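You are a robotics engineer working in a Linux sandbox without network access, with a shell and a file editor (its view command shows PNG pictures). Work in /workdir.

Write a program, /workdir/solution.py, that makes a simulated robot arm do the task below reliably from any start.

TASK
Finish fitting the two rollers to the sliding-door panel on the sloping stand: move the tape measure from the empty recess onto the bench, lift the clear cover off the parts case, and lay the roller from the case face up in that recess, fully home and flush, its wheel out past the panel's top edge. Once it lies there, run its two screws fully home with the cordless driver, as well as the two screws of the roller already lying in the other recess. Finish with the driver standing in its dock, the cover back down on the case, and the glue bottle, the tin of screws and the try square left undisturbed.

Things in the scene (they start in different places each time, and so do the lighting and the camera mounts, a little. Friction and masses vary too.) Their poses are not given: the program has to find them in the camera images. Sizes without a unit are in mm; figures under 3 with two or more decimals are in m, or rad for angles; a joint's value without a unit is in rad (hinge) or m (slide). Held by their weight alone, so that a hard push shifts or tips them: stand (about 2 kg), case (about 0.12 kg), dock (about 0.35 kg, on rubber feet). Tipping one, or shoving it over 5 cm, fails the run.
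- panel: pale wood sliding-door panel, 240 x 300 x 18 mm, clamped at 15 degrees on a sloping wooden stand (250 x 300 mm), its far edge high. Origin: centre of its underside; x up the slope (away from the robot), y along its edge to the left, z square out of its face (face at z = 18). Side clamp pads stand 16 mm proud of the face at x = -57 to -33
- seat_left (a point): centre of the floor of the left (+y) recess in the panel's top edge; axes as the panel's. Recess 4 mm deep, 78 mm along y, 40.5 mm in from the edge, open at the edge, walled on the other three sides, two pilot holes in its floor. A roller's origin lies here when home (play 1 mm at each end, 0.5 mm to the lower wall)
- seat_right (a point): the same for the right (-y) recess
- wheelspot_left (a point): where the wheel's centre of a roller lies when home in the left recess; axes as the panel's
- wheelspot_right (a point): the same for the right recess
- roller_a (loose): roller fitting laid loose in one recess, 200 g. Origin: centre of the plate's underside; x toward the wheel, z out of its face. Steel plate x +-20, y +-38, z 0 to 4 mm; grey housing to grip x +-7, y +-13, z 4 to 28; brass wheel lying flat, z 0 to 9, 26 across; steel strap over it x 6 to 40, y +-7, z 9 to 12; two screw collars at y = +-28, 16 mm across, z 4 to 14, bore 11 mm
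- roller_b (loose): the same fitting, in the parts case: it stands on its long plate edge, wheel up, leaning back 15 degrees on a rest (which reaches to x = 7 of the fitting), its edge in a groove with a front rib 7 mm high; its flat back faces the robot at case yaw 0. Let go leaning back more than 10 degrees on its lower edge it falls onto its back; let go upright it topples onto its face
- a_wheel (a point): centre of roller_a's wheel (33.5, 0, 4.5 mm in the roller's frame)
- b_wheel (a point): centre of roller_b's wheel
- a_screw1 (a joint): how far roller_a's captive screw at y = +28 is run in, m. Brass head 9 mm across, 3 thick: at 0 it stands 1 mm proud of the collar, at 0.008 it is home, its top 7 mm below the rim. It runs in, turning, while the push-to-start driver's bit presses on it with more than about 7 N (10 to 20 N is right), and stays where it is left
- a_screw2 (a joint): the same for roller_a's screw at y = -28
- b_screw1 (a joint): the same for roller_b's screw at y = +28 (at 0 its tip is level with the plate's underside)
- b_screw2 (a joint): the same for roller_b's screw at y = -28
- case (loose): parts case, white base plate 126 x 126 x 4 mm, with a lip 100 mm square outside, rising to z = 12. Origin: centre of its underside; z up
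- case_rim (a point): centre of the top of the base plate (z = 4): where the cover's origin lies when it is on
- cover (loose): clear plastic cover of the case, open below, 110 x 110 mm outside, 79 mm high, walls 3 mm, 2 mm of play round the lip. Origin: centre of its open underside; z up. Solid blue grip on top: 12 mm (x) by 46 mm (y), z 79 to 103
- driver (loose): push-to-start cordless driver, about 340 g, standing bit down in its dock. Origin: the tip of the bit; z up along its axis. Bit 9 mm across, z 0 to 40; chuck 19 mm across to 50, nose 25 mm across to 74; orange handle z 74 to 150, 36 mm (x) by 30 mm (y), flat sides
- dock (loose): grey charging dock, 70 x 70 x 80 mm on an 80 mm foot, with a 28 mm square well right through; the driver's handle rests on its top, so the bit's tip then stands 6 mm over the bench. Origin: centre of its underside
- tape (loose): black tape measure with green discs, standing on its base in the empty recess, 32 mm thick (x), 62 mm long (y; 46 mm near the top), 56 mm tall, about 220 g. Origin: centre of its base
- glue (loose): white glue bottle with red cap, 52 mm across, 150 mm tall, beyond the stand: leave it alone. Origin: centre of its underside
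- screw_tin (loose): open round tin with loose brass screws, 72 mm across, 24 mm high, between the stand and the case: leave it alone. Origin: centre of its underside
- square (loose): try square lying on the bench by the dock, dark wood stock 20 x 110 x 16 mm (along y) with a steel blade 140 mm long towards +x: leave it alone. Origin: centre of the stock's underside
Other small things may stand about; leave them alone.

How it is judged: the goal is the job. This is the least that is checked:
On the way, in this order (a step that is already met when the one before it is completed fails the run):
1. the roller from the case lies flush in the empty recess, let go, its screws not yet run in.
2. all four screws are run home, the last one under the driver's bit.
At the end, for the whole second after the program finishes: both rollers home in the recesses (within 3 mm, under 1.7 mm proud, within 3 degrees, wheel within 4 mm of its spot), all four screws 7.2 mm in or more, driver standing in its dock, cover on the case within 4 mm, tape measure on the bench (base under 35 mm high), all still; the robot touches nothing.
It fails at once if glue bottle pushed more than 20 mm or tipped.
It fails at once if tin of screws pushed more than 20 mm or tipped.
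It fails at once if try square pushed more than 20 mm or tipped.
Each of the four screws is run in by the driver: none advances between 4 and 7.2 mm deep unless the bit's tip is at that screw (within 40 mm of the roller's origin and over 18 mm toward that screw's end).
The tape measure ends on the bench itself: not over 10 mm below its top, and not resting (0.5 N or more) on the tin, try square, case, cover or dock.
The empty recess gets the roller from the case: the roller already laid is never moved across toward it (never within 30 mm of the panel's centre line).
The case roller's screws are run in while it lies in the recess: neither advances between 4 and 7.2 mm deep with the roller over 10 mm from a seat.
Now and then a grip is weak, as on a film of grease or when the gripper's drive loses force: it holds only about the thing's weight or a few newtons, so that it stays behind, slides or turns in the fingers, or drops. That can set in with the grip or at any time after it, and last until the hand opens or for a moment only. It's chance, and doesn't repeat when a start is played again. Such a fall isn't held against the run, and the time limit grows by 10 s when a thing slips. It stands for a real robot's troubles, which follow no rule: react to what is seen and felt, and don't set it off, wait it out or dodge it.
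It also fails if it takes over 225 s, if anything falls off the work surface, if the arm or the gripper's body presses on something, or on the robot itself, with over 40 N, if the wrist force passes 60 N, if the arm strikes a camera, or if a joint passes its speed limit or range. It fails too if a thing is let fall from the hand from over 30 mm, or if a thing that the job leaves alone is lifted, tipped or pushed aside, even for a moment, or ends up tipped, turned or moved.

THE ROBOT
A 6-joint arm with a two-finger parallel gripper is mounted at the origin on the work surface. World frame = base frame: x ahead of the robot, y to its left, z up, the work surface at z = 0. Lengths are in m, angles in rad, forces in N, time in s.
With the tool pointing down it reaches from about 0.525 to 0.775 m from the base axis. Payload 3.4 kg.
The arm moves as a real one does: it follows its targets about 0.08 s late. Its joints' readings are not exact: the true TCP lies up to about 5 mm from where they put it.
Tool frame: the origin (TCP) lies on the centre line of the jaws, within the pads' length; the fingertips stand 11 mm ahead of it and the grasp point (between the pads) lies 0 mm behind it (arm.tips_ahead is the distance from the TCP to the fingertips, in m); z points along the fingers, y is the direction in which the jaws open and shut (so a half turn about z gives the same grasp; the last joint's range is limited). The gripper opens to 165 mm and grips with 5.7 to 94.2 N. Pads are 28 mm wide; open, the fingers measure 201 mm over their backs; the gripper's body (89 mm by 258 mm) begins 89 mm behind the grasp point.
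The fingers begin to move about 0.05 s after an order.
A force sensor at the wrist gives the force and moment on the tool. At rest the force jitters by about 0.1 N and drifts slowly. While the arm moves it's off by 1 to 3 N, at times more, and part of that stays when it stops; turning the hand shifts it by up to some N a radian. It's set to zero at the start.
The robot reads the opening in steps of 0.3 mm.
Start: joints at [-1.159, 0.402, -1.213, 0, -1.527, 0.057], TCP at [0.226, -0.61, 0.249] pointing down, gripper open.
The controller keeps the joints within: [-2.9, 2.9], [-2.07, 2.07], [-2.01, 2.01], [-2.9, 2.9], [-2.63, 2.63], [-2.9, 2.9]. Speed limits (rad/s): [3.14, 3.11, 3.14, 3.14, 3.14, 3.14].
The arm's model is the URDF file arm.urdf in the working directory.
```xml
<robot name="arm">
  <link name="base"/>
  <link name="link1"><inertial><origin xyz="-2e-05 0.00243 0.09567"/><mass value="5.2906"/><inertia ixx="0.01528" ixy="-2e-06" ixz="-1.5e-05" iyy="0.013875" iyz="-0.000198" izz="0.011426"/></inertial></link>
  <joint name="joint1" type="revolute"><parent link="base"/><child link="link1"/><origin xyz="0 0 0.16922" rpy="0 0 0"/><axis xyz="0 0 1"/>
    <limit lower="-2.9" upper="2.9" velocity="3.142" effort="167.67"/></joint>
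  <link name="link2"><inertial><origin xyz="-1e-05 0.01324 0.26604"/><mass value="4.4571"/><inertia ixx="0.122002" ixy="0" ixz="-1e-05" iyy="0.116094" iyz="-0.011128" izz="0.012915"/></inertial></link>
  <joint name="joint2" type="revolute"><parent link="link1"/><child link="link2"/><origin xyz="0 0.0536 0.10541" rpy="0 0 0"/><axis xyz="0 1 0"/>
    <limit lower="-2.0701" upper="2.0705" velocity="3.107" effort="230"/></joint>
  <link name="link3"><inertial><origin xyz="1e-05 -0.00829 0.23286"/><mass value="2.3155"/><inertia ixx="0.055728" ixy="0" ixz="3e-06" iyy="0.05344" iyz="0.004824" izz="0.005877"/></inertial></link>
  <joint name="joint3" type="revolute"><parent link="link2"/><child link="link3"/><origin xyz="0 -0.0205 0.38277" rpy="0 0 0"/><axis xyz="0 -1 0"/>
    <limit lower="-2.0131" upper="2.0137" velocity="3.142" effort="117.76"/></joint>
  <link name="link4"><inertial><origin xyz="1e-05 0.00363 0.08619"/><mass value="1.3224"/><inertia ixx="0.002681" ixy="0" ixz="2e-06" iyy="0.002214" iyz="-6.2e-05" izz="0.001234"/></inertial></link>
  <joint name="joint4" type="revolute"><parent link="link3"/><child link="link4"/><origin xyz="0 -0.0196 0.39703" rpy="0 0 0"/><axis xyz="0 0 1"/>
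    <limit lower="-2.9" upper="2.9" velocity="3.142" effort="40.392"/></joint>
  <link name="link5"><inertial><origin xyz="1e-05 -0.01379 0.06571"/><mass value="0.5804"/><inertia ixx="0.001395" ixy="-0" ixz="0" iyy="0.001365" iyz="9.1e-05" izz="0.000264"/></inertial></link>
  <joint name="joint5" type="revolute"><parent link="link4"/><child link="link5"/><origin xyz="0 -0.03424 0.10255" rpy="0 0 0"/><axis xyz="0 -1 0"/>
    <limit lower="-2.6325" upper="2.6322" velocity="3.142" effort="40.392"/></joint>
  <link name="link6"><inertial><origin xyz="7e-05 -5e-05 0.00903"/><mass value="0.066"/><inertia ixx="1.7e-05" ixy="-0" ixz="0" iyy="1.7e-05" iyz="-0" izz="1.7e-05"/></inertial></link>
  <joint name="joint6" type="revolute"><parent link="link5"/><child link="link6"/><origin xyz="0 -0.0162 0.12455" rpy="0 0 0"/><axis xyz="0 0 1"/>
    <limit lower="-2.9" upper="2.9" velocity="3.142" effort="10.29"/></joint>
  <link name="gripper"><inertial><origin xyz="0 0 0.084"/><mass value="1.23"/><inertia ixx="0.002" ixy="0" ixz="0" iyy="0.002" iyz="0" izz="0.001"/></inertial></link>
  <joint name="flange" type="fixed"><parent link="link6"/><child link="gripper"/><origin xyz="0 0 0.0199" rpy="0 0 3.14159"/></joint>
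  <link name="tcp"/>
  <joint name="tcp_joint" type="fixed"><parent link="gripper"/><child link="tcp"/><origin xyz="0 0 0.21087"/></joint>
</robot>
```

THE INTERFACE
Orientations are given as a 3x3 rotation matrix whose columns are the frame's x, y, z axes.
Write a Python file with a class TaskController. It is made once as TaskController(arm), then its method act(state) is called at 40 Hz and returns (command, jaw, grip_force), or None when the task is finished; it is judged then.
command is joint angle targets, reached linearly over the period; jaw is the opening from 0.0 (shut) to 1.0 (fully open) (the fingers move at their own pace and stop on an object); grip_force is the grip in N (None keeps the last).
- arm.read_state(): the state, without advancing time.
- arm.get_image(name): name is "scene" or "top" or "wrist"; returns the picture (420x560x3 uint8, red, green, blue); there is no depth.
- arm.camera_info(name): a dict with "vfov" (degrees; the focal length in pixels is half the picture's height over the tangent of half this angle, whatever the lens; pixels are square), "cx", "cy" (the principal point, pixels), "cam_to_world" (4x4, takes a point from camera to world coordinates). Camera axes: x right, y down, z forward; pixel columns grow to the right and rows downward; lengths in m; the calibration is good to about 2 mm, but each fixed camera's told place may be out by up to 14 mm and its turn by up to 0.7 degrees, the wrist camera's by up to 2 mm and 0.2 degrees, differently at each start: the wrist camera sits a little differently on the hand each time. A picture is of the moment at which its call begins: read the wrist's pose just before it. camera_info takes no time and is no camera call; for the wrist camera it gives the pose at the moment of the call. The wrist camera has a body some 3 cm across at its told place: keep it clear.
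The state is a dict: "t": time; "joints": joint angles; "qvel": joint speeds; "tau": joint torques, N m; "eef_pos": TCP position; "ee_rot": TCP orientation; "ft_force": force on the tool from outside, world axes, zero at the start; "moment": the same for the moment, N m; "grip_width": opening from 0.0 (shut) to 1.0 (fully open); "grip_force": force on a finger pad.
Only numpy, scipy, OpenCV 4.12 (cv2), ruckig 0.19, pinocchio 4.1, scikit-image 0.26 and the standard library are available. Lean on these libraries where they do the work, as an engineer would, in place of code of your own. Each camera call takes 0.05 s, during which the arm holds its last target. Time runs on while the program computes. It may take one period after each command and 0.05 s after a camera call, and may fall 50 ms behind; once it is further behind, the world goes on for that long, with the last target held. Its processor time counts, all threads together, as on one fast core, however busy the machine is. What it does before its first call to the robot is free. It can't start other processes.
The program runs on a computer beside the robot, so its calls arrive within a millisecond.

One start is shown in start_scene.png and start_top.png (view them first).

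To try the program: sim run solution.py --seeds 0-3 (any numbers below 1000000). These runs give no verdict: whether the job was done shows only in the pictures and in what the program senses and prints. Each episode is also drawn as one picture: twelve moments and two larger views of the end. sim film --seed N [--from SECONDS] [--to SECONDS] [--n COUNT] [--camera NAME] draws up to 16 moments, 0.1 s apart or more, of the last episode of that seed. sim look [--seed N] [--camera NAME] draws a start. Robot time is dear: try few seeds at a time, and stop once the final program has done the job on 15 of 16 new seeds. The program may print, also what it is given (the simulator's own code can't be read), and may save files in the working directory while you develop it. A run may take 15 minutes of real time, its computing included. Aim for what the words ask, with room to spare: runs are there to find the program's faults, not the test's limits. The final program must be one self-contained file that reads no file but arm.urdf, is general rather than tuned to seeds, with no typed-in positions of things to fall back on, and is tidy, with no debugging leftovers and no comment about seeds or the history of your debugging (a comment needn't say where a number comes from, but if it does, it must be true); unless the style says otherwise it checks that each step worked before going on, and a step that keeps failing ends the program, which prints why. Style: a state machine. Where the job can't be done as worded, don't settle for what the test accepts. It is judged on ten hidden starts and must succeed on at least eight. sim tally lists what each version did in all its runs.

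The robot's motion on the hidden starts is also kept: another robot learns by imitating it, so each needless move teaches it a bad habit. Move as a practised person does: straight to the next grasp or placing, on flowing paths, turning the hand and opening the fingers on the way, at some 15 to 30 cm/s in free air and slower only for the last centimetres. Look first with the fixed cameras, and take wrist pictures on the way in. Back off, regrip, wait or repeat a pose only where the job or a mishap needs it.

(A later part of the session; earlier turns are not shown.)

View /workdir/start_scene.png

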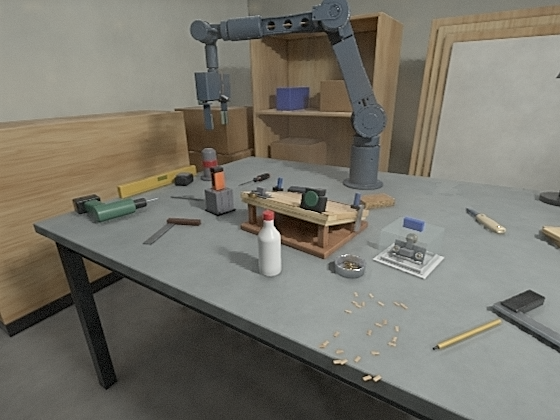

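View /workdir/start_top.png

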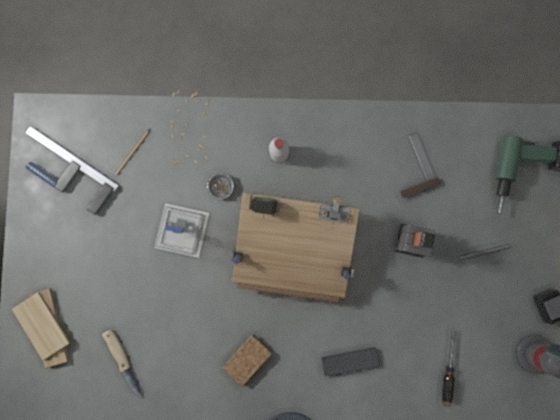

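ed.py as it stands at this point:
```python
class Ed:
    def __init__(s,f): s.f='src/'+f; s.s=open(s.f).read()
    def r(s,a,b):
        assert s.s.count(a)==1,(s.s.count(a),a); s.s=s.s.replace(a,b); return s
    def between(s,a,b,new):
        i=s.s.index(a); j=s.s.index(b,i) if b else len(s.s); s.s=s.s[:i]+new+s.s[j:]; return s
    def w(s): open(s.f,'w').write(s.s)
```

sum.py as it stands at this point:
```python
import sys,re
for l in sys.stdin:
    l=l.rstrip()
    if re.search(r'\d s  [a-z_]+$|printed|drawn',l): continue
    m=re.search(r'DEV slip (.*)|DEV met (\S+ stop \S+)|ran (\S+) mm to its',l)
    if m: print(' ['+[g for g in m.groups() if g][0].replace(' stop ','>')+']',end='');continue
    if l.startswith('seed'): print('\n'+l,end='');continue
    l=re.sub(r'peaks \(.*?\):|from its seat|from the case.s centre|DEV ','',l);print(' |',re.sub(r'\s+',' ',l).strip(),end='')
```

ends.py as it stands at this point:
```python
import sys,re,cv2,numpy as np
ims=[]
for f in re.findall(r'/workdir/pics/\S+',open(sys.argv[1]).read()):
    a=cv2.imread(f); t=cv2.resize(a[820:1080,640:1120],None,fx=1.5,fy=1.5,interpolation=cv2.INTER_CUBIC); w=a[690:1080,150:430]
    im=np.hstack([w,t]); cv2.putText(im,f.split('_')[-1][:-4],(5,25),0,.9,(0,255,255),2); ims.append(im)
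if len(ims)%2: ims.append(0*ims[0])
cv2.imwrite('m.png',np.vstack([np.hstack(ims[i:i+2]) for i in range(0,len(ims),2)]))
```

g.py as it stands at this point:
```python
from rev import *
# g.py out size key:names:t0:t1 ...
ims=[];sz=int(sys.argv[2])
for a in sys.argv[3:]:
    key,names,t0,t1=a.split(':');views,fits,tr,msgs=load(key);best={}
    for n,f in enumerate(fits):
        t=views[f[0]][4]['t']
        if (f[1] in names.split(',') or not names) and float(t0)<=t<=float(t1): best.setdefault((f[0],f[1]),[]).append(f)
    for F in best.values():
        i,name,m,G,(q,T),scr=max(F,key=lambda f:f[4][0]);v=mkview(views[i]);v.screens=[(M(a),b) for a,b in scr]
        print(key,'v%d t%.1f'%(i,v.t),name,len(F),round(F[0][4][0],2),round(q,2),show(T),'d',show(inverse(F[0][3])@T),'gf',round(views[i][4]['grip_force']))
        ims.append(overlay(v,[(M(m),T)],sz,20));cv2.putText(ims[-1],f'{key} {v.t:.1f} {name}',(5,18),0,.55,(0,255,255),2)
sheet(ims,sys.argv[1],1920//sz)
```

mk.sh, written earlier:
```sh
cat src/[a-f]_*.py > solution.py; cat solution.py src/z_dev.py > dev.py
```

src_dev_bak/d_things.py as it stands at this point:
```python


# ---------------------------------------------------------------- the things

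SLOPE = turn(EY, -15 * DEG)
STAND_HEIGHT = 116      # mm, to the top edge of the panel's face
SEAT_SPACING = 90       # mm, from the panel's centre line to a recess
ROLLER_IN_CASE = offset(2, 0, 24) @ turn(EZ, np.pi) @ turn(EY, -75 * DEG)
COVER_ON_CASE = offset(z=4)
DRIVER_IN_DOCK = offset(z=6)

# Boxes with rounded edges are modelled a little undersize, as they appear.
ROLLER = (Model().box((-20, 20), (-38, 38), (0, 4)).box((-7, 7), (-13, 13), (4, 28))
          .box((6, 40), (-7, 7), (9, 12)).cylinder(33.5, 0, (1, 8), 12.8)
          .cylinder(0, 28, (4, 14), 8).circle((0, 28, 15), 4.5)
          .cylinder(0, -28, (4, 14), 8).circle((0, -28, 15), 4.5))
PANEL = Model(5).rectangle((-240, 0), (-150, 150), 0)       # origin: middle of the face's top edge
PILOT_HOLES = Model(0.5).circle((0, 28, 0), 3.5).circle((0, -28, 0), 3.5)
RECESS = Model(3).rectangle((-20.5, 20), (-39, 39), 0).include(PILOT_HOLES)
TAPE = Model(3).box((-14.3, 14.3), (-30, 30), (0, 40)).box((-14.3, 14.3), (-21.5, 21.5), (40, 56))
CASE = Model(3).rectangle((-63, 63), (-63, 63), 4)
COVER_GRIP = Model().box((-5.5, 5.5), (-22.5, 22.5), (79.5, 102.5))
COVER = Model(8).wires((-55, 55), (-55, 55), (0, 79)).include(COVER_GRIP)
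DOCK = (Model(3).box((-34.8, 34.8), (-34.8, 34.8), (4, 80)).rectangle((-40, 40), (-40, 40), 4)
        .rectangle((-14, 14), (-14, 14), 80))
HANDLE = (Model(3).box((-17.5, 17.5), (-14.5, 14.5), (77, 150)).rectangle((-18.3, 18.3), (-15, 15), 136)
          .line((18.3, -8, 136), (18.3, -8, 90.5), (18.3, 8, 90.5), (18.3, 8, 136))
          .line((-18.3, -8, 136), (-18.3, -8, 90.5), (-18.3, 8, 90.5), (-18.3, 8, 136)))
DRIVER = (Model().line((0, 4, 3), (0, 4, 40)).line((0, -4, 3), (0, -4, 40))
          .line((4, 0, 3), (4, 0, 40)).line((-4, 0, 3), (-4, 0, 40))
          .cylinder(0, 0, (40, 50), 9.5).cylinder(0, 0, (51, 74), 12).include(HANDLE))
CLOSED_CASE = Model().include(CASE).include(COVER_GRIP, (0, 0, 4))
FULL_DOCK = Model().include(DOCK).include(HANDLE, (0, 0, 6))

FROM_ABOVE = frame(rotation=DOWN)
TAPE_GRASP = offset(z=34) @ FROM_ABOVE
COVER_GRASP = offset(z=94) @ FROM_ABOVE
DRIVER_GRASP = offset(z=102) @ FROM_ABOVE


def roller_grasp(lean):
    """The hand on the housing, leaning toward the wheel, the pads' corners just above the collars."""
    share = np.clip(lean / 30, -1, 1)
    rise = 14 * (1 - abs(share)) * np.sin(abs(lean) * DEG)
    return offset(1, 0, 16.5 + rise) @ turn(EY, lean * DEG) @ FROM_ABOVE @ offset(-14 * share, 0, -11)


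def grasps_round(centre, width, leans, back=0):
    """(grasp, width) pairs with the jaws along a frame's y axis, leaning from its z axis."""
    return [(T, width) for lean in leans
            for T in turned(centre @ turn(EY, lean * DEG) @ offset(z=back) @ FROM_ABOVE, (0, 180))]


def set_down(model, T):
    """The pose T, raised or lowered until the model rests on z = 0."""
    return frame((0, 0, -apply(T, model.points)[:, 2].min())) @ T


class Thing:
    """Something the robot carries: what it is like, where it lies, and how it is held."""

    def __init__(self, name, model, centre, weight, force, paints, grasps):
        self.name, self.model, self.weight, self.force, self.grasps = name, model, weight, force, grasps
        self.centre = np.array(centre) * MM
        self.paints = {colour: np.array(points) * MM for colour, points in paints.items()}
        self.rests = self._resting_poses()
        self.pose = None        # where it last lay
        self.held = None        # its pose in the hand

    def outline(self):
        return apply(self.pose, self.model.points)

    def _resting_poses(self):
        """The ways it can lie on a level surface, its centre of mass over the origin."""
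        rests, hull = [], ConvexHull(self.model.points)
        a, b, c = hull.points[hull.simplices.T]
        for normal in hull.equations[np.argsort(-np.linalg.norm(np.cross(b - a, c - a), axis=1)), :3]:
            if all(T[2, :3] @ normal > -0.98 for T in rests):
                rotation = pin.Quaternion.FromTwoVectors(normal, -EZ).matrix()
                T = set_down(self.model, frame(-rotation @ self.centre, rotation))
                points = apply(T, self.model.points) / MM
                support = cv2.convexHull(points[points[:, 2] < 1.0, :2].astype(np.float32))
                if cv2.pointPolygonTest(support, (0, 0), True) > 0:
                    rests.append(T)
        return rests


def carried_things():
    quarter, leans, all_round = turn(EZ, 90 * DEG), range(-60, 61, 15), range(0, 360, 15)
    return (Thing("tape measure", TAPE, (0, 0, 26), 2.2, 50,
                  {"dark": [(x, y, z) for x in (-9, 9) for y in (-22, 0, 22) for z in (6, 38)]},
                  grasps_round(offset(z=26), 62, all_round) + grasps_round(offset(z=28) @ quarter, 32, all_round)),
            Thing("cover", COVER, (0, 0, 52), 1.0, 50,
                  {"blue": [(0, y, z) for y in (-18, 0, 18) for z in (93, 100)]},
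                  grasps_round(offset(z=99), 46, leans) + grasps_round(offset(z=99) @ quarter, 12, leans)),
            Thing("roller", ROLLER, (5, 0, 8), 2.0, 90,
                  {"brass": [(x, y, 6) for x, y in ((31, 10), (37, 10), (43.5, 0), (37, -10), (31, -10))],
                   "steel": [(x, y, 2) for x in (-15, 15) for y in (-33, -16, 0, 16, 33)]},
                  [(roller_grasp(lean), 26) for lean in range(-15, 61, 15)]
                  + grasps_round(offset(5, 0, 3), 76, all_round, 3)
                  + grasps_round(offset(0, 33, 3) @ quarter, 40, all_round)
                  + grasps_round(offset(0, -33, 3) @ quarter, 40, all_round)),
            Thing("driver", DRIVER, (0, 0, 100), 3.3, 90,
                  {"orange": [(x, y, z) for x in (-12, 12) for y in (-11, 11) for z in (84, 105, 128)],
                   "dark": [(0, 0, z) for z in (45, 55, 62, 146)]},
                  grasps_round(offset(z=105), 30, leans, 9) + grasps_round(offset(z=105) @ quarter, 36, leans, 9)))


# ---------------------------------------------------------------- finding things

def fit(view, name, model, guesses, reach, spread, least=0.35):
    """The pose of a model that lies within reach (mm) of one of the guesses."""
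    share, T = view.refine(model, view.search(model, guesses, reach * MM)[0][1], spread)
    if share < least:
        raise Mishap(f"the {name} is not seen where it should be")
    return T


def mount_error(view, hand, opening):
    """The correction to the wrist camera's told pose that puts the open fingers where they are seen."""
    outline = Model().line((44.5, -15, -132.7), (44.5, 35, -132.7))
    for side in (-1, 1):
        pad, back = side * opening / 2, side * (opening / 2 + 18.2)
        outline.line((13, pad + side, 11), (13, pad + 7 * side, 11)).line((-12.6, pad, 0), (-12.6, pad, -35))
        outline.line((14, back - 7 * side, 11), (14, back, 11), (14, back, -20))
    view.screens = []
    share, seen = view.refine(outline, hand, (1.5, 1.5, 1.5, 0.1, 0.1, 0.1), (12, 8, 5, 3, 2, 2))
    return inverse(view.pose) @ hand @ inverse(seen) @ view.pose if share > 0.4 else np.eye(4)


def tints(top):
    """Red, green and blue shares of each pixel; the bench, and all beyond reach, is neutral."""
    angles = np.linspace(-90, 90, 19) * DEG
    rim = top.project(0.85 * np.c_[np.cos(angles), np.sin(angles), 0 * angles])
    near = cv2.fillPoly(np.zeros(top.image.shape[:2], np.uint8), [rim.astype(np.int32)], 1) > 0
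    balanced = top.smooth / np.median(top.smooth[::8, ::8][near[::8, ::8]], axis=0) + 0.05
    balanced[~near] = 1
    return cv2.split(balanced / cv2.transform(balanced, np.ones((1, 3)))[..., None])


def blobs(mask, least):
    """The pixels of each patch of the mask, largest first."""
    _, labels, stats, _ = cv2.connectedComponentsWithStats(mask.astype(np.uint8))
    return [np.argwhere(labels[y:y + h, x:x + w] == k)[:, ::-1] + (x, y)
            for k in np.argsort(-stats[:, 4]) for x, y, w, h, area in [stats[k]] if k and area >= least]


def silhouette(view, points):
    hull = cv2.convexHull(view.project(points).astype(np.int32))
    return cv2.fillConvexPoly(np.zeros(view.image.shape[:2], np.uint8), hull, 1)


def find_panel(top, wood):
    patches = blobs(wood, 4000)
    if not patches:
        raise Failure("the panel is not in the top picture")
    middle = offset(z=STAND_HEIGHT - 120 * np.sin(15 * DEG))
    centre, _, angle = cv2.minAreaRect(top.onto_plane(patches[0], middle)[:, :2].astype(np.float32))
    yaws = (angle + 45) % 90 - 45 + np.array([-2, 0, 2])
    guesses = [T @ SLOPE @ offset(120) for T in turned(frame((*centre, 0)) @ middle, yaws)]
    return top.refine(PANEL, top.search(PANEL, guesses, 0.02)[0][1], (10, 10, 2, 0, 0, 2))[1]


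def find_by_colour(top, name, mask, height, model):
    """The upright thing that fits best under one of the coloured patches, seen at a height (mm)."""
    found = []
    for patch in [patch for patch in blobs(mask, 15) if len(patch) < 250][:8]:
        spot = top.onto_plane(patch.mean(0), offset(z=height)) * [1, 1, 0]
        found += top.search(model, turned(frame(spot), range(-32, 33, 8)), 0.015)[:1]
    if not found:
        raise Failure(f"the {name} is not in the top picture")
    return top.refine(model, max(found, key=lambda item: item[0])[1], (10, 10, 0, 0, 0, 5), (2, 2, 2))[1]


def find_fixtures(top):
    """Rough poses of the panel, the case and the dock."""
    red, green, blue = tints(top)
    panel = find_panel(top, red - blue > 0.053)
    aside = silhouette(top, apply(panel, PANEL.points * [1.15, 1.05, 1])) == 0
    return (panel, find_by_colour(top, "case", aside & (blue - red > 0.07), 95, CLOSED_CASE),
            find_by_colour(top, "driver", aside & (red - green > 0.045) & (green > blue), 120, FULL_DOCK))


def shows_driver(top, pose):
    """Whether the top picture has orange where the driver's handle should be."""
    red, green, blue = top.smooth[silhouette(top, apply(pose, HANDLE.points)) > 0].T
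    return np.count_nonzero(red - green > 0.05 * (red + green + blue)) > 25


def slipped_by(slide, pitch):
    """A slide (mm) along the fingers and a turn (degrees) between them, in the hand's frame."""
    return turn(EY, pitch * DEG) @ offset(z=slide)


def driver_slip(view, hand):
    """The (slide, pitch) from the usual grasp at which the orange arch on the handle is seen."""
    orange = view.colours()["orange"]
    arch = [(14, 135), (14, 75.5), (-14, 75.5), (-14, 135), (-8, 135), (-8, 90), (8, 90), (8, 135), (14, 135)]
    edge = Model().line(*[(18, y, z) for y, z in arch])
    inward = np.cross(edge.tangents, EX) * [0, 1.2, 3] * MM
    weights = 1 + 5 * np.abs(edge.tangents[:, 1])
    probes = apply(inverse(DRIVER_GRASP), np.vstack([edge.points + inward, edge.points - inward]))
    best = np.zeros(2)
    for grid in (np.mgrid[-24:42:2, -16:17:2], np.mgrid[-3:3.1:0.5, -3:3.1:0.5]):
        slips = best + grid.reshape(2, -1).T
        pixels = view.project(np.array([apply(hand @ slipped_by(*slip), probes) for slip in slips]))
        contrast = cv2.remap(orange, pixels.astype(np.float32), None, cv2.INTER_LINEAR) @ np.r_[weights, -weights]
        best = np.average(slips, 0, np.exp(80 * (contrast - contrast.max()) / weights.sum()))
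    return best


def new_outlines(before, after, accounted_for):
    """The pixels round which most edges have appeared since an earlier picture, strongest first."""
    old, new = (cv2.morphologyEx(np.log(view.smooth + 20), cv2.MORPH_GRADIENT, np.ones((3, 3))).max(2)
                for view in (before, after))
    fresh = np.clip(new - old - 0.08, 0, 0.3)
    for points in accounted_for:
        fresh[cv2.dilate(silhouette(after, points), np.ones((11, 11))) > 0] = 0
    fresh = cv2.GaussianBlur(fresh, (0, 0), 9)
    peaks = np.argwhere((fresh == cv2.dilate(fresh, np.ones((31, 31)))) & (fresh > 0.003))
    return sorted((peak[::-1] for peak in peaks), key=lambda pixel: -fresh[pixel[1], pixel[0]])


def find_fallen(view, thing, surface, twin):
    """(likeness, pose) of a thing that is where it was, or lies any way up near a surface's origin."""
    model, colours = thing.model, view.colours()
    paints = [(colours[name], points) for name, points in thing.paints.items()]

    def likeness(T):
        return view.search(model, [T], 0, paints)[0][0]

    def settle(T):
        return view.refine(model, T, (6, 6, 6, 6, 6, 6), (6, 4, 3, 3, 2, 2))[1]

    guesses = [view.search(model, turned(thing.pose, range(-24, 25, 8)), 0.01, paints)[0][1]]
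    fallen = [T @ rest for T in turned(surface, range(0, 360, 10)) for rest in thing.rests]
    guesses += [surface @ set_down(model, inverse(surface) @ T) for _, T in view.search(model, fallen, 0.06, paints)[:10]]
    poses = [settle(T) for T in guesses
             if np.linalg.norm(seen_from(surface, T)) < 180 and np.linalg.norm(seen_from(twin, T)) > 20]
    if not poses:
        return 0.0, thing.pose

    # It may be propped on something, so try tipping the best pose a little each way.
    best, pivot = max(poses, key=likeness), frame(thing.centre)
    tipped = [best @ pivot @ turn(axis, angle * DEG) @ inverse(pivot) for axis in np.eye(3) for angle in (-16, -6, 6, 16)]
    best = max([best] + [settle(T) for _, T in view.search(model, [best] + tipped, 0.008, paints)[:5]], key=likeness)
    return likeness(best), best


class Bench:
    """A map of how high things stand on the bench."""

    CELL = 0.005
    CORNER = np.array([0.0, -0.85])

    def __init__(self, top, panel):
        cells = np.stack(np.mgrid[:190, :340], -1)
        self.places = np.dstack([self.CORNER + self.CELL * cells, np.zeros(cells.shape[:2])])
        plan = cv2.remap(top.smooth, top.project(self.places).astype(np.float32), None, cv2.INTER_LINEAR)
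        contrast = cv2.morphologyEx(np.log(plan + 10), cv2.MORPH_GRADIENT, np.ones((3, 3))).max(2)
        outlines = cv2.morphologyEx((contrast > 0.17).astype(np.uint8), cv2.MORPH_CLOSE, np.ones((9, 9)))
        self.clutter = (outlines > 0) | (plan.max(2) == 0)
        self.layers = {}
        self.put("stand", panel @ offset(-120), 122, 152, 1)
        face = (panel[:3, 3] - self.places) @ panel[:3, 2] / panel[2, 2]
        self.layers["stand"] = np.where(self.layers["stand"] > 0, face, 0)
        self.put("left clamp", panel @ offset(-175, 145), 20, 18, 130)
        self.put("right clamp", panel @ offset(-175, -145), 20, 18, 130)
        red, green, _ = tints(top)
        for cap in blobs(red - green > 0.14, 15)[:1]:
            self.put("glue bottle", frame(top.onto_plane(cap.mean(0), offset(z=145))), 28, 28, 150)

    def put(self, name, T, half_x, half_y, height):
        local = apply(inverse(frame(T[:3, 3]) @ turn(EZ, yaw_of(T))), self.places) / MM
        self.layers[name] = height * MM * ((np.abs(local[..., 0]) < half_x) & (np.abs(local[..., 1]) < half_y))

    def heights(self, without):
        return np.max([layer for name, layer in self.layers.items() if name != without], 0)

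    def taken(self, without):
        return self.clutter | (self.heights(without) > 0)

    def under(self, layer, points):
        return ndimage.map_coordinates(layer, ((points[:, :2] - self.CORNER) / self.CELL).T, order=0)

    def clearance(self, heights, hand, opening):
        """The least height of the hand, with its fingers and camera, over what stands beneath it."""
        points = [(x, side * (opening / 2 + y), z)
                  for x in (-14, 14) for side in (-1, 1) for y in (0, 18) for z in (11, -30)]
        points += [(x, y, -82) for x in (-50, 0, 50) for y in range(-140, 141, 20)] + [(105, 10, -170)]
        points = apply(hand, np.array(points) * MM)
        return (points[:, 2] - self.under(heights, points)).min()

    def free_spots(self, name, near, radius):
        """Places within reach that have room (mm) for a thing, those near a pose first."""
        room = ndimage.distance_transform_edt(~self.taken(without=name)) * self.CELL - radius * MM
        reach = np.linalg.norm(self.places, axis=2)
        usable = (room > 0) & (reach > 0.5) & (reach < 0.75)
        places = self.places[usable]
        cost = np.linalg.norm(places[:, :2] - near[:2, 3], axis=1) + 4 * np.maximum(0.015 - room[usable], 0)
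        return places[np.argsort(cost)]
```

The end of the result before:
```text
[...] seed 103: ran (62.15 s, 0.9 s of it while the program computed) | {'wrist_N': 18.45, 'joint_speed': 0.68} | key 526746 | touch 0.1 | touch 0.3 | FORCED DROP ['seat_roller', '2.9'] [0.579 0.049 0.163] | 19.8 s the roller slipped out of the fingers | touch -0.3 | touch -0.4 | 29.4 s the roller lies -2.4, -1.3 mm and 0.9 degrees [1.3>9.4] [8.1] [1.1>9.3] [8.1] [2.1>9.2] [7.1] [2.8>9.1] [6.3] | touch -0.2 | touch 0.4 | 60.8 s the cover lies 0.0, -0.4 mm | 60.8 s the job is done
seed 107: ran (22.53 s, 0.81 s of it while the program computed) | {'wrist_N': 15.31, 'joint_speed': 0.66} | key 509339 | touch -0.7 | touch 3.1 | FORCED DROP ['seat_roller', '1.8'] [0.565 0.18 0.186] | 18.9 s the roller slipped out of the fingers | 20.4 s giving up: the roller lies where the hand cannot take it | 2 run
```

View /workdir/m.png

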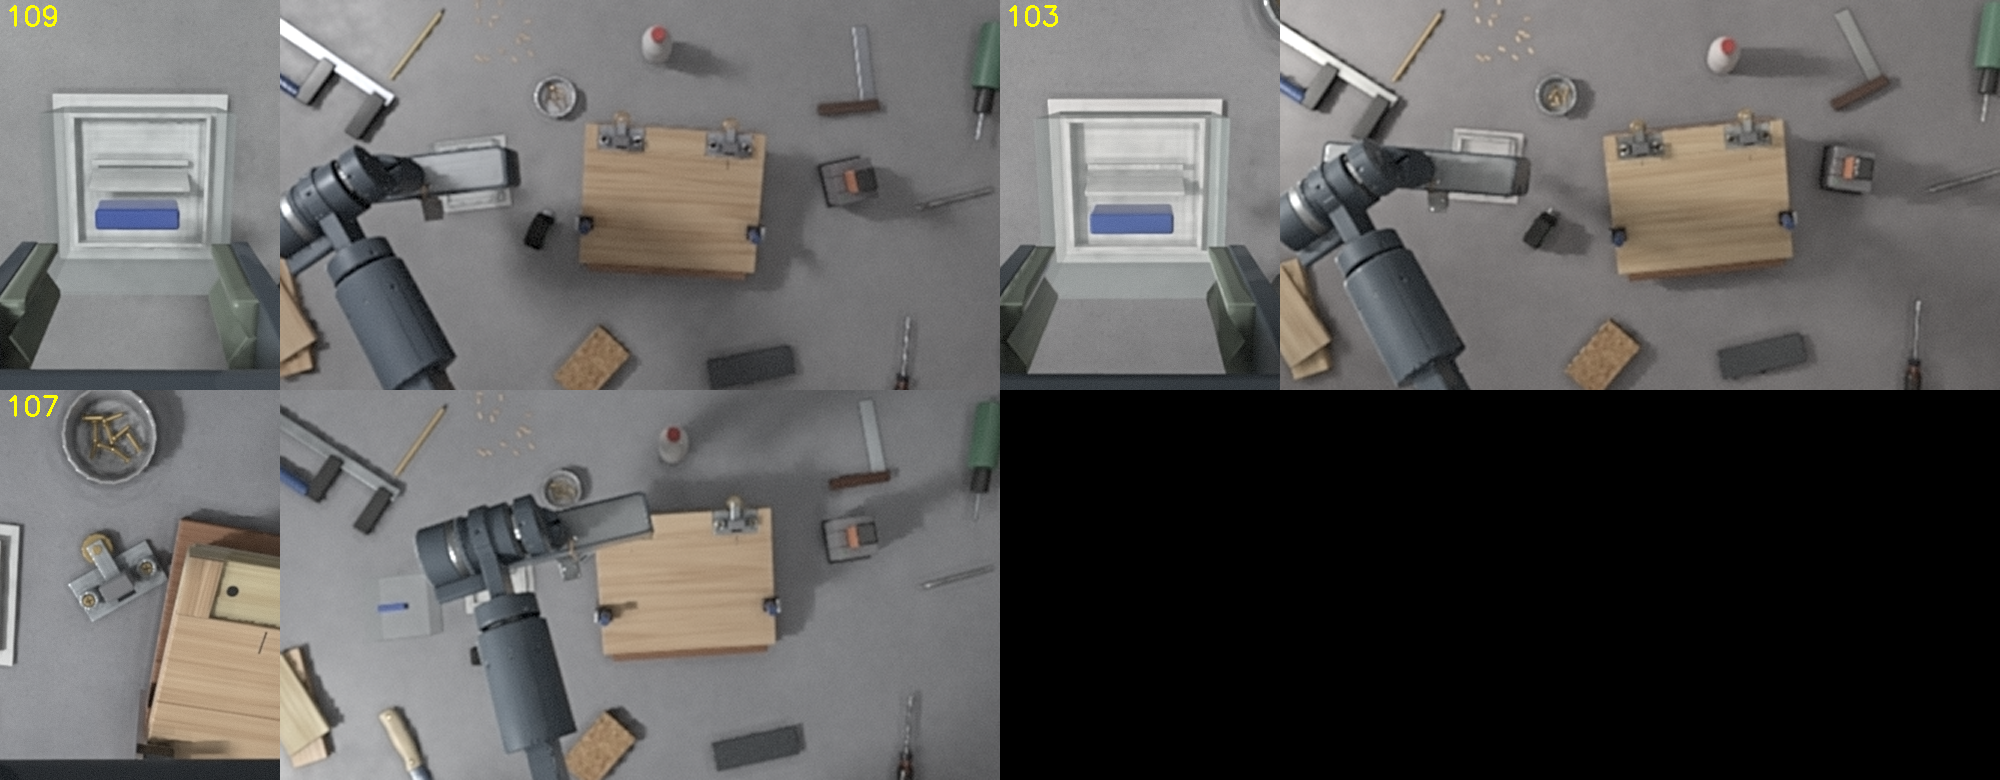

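```bash
cd /workdir; python3 - <<'E'
from ed import *
Ed('d_things.py').r('''                  + grasps_round(offset(5, 0, 3), 76''','''                  + grasps_round(offset(z=30) @ quarter, 14, range(-45, 46, 15))
                  + grasps_round(offset(5, 0, 3), 76''').w()
E
sh mk.sh; echo "509339 seat_roller 1.8" > drops.txt;  sim run dev.py --seeds 107 > o5.txt; cat o5.txt | sed -n 1,45p; : > drops.txt; cp $(grep -o '/workdir/pics/.*' o5.txt) m.png
```

View /workdir/m.png

```text
seed 107: ran (64.01 s, 1.01 s of it while the program computed)
  peaks (forces smoothed over 0.04 s; joint_speed as a share of its limit): {'wrist_N': 15.67, 'joint_speed': 0.66}
  printed:
    key 509339
       0.0 s  survey
       3.0 s  take_tape
       4.7 s  park_tape
     DEV touch -0.6
       7.9 s  uncover_case
      10.5 s  park_cover
     DEV touch 0.3
      13.1 s  take_roller
      17.0 s  seat_roller
    FORCED DROP ['seat_roller', '1.8'] [0.565 0.18  0.186]
      19.2 s    the roller slipped out of the fingers
      19.2 s  recover
      19.4 s  look_again
      20.7 s  pick_up
      24.6 s  seat_roller
     DEV touch -2.2
     DEV touch -1.5
      29.5 s  check_roller
      30.6 s    the roller lies -1.0, -0.8 mm and 1.1 degrees from its seat
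      30.6 s  take_driver
      33.6 s  drive_screw
     DEV met 1.8 stop 9.9
      39.4 s    screw 1 ran 8.1 mm to its stop
      39.4 s  drive_screw
     DEV met 1.9 stop 9.9
      43.1 s    screw 2 ran 8.0 mm to its stop
      43.1 s  drive_screw
     DEV met 3.0 stop 9.8
      46.9 s    screw 3 ran 6.8 mm to its stop
      46.9 s  drive_screw
     DEV met 2.0 stop 9.7
      50.6 s    screw 4 ran 7.7 mm to its stop
      50.6 s  dock_driver
     DEV touch -0.2
      54.1 s  fetch_cover
      59.2 s  close_case
     DEV touch 0.5
      62.6 s    the cover lies 0.4, -0.0 mm from the case's centre
      62.6 s  the job is done
seed 107 drawn, picture: /workdir/pics/film_126_107.png
1 run
```

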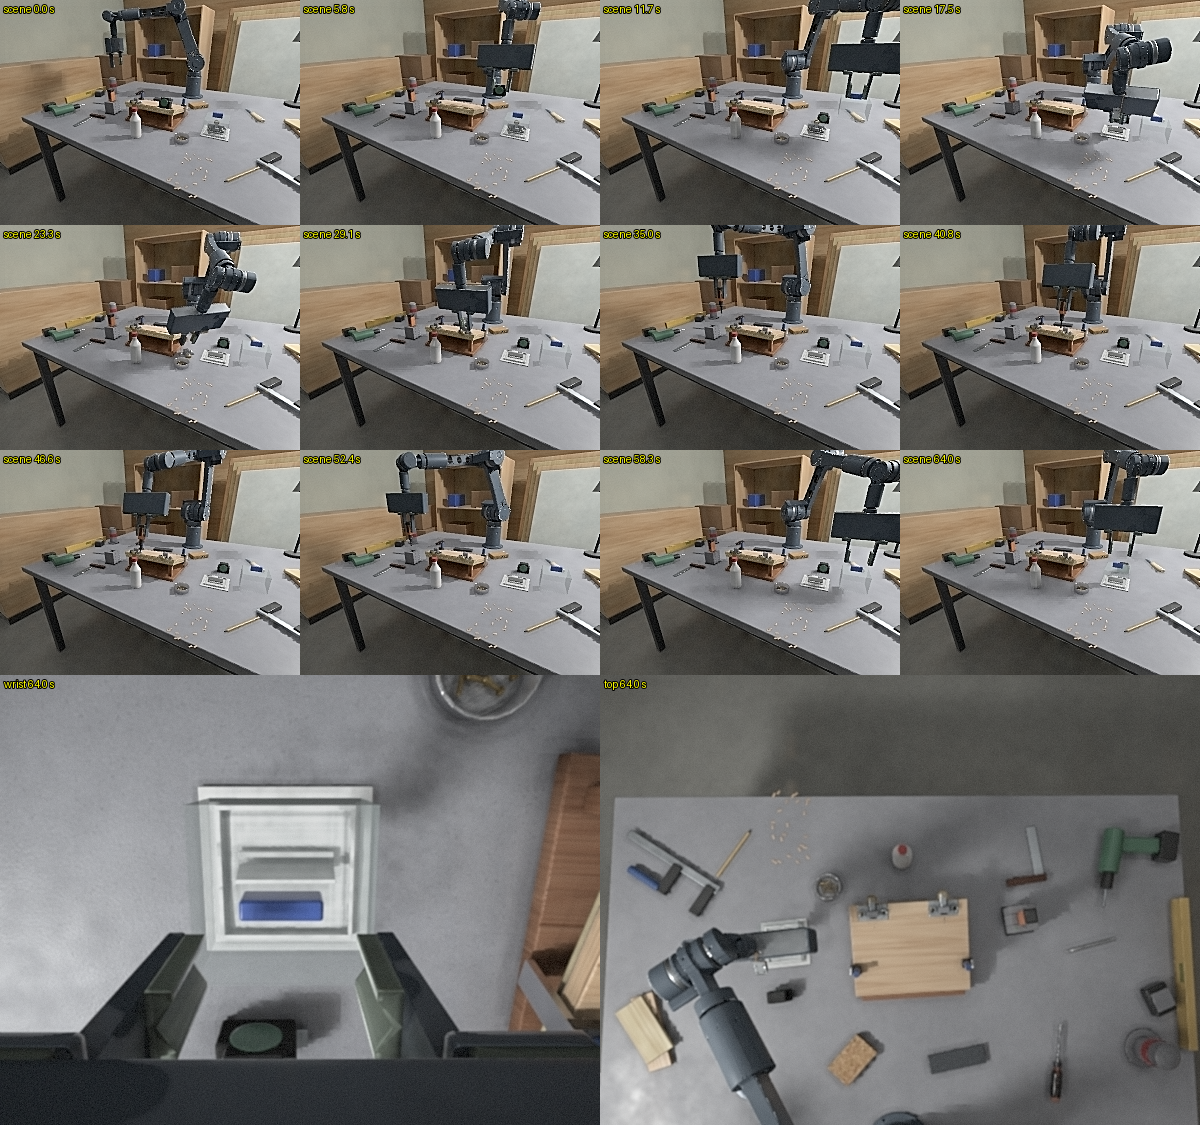

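```bash
cd /workdir; python3 -m pyflakes solution.py; awk 'length>120{print FNR}' solution.py; md5sum solution.py; sim run solution.py --seeds 200-207 > f3.txt; python3 sum.py < f3.txt; python3 ends.py f3.txt
```

View /workdir/m.png

```text
d6e932d7c975873d2c3568fe82d867d5  solution.py

seed 200: ran (55.7 s) | {'wrist_N': 14.32, 'joint_speed': 0.66} | 23.8 s the roller lies -1.0, -0.0 mm and 1.0 degrees [6.9] [7.6] [8.2] [8.1] | 54.4 s the cover lies 0.1, -0.7 mm | 54.4 s the job is done
seed 201: ran (56.73 s, 0.06 s of it while the program computed) | {'wrist_N': 10.43, 'joint_speed': 0.67} | 23.7 s the roller lies -1.0, 0.6 mm and 1.3 degrees [7.9] [7.3] | 37.1 s the driver has slipped -2.6 mm and -0.0 degrees [9.2] | 41.0 s the driver has slipped -5.0 mm and -0.1 degrees [8.2] | 45.0 s the driver has slipped -5.7 mm and -0.4 degrees | 55.4 s the cover lies 0.3, 0.1 mm | 55.4 s the job is done
seed 202: ran (58.58 s) | {'wrist_N': 16.77, 'joint_speed': 0.67} | 17.0 s the grip on the roller has gone weak | 20.8 s the roller has turned in the fingers | 25.6 s the roller lies -0.2, -0.7 mm and 1.5 degrees [8.0] [8.2] [8.1] [8.2] | 57.2 s the cover lies 0.5, 0.3 mm | 57.2 s the job is done
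seed 203: ran (76.23 s, 2.65 s of it while the program computed) | {'wrist_N': 14.63, 'joint_speed': 0.68} | 23.7 s the roller lies -0.5, 0.2 mm and 1.8 degrees [6.9] [8.1] [8.1] [8.2] | 53.4 s the cover lies -0.2, -8.7 mm | 53.4 s the cover is not down on the case | 57.7 s the grip on the cover has gone weak | 61.1 s the cover lies -0.4, 12.2 mm | 61.1 s the cover is not down on the case | 67.9 s the cover lies 0.2, -8.6 mm | 67.9 s the cover is not down on the case | 74.9 s the cover lies -0.8, 12.4 mm | 74.9 s the cover is not down on the case | 74.9 s giving up: close_case did not work: the cover is not down on the case
seed 204: ran (57.35 s, 0.05 s of it while the program computed) | {'wrist_N': 15.53, 'joint_speed': 0.66} | 23.9 s the roller lies -1.3, -0.0 mm and 0.8 degrees [8.2] [8.2] [7.8] [6.9] | 56.0 s the cover lies 0.4, 0.1 mm | 56.0 s the job is done
seed 205: ran (56.53 s) | {'wrist_N': 15.85, 'joint_speed': 0.65} | 23.4 s the roller lies -1.0, -0.0 mm and 1.3 degrees [8.1] [8.1] [6.2] [8.1] | 55.2 s the cover lies 0.4, -0.7 mm | 55.2 s the job is done
seed 206: ran (57.88 s) | {'wrist_N': 15.82, 'joint_speed': 0.66} | 24.1 s the roller lies -1.1, 0.6 mm and 1.7 degrees [7.8] [6.9] [8.1] [8.2] | 52.2 s the grip on the cover has gone weak | 56.5 s the cover lies 0.5, 0.1 mm | 56.5 s the job is done
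seed 207: ran (57.8 s) | {'wrist_N': 16.55, 'joint_speed': 0.68} | 20.5 s the roller stands 5.4 mm proud | 23.7 s the roller lies -1.0, -0.3 mm and 0.7 degrees [8.1] [8.1] [8.1] [7.6] | 56.5 s the cover lies 0.0, 0.5 mm | 56.5 s the job is done | 8 run
```

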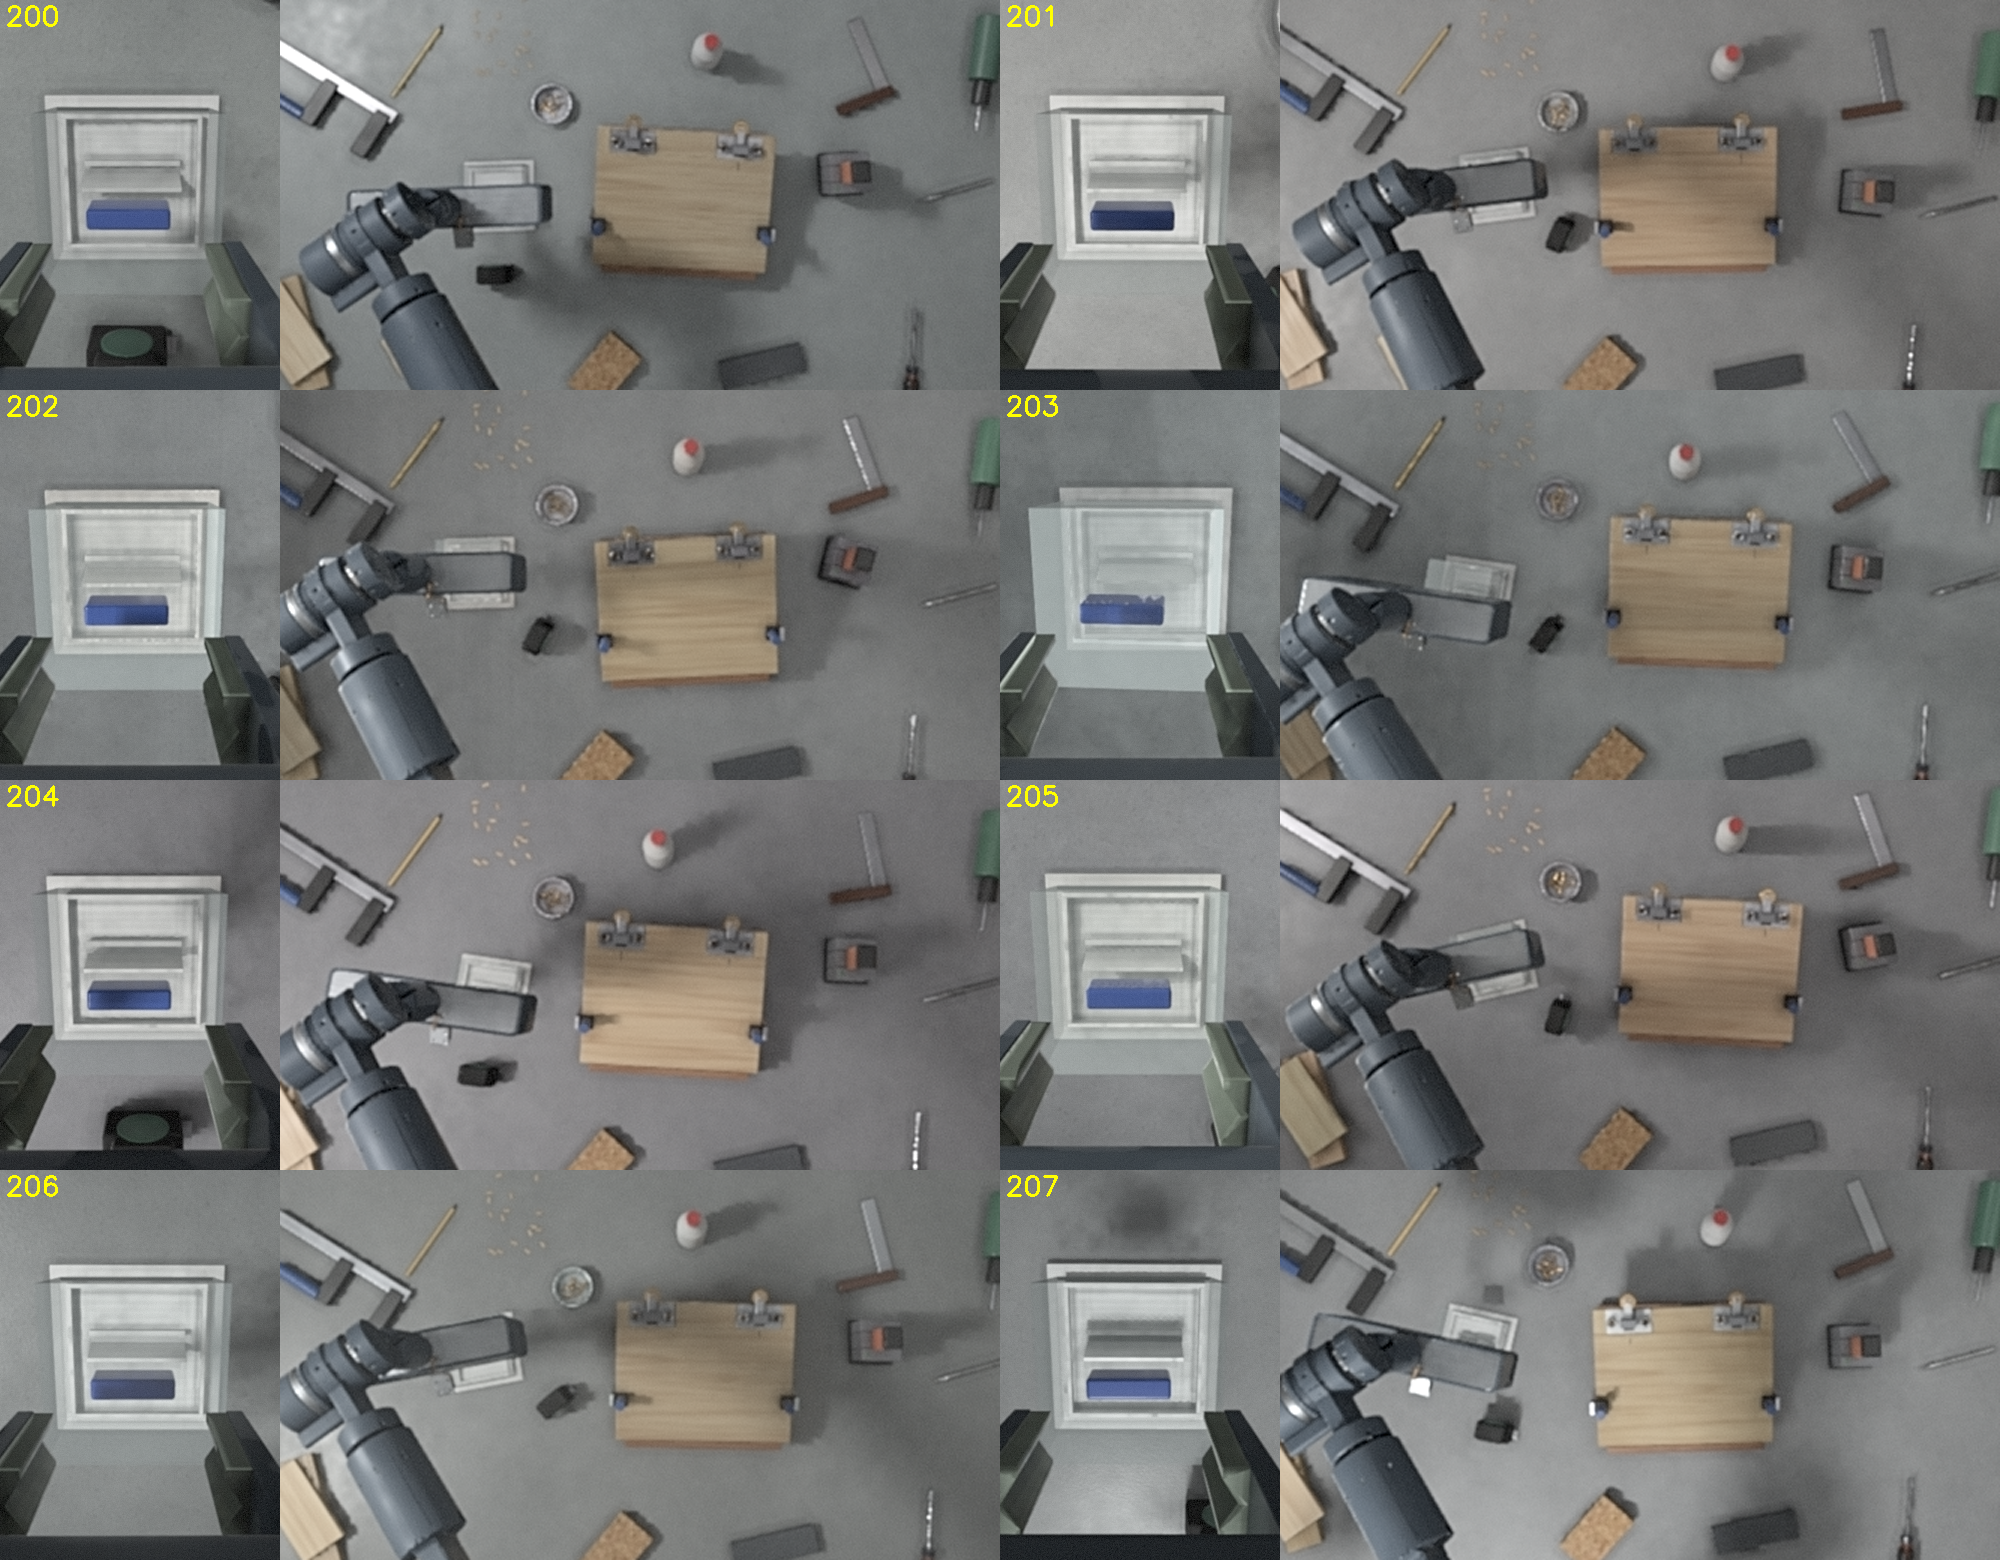

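```bash
cd /workdir; sim run dev.py --seeds 203,207 > o6.txt; python3 sum.py < o6.txt; K=$(grep -m1 key o6.txt | awk '{print $2}'); python3 g.py m.png 480 $K:CASE,CLOSED_CASE:0:62
```

View /workdir/m.png

```text

seed 203: ran (76.98 s, 2.36 s of it while the program computed) | {'wrist_N': 15.92, 'joint_speed': 0.68} | key 546230 | touch -3.8 | 10.8 s the grip on the cover has gone weak | touch 0.3 | touch 1.0 | touch 1.8 | 24.6 s the roller lies -0.5, 0.2 mm and 1.4 degrees [-1.3>5.4] [6.7] [-3.0>5.1] [8.1] [-3.6>4.5] [8.1] [-3.9>4.4] [8.3] | touch -0.3 | 51.0 s the grip on the cover has gone weak | touch -0.0 | 55.4 s the cover lies 0.0, -8.9 mm | 55.4 s the cover is not down on the case | touch 6.0 | 62.0 s the cover lies -0.5, 12.3 mm | 62.0 s the cover is not down on the case | touch 9.4 | 68.7 s the cover lies 1.3, -8.8 mm | 68.7 s the cover is not down on the case | touch 6.0 | 75.5 s the cover lies -0.5, 12.6 mm | 75.5 s the cover is not down on the case | 75.5 s giving up: close_case did not work: the cover is not down on the case
seed 207: ran (57.8 s) | {'wrist_N': 16.55, 'joint_speed': 0.68} | key 535735 | touch -1.6 | touch 0.3 | touch 5.4 | 20.5 s the roller stands 5.4 mm proud | touch 1.7 | touch 2.7 | 23.7 s the roller lies -1.0, -0.3 mm and 0.7 degrees [1.3>9.4] [8.1] [1.4>9.5] [8.1] [1.2>9.3] [8.1] [1.5>9.0] [7.6] | touch -0.1 | touch 0.3 | 56.5 s the cover lies 0.0, 0.5 mm | 56.5 s the job is done | 2 run546230 v0 t0.0 CLOSED_CASE 1 0.98 0.98 [520.4 370.8   0. ] [ 0.   0.  -7.9] d [-0.4 -0.9  0. ] [0.  0.  0.1] gf 0
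546230 v3 t9.5 CLOSED_CASE 1 0.62 0.62 [525.7 357.6   0.4] [ 0.   0.  -8.8] d [0.5 0.9 0.4] [ 0.   0.  -0.8] gf 0
546230 v3 t9.5 CASE 1 0.68 0.68 [524.7 357.8   0.3] [ 0.   0.  -8.6] d [-1.  0. -0.] [ 0.  -0.   0.2] gf 0
546230 v4 t16.8 CASE 1 1.0 1.0 [523.8 357.8  -1.5] [ 0.  0. -9.] d [-0.1 -0.2 -1.8] [ 0.   0.  -0.4] gf 0
546230 v16 t53.1 CASE 1 0.94 0.94 [524.2 356.9   0.3] [ 0.   0.  -9.2] d [-0.3 -1.   0. ] [-0.   0.  -0.6] gf 50
546230 v17 t55.4 CASE 1 0.53 0.53 [525.6 366.2   0.3] [ 0.   0.  -9.1] d [-0.1 -0.2  0. ] [ 0. -0.  0.] gf 0
546230 v21 t60.1 CASE 1 0.64 0.64 [525.2 366.1   0.3] [ 0.   0.  -9.3] d [-0.4 -0.2  0. ] [-0.   0.  -0.1] gf 50
546230 v22 t62.0 CASE 1 0.51 0.51 [523.7 358.6   0.3] [ 0.   0.  -9.5] d [-0.3  1.1 -0. ] [-0.  -0.  -0.2] gf 0
```

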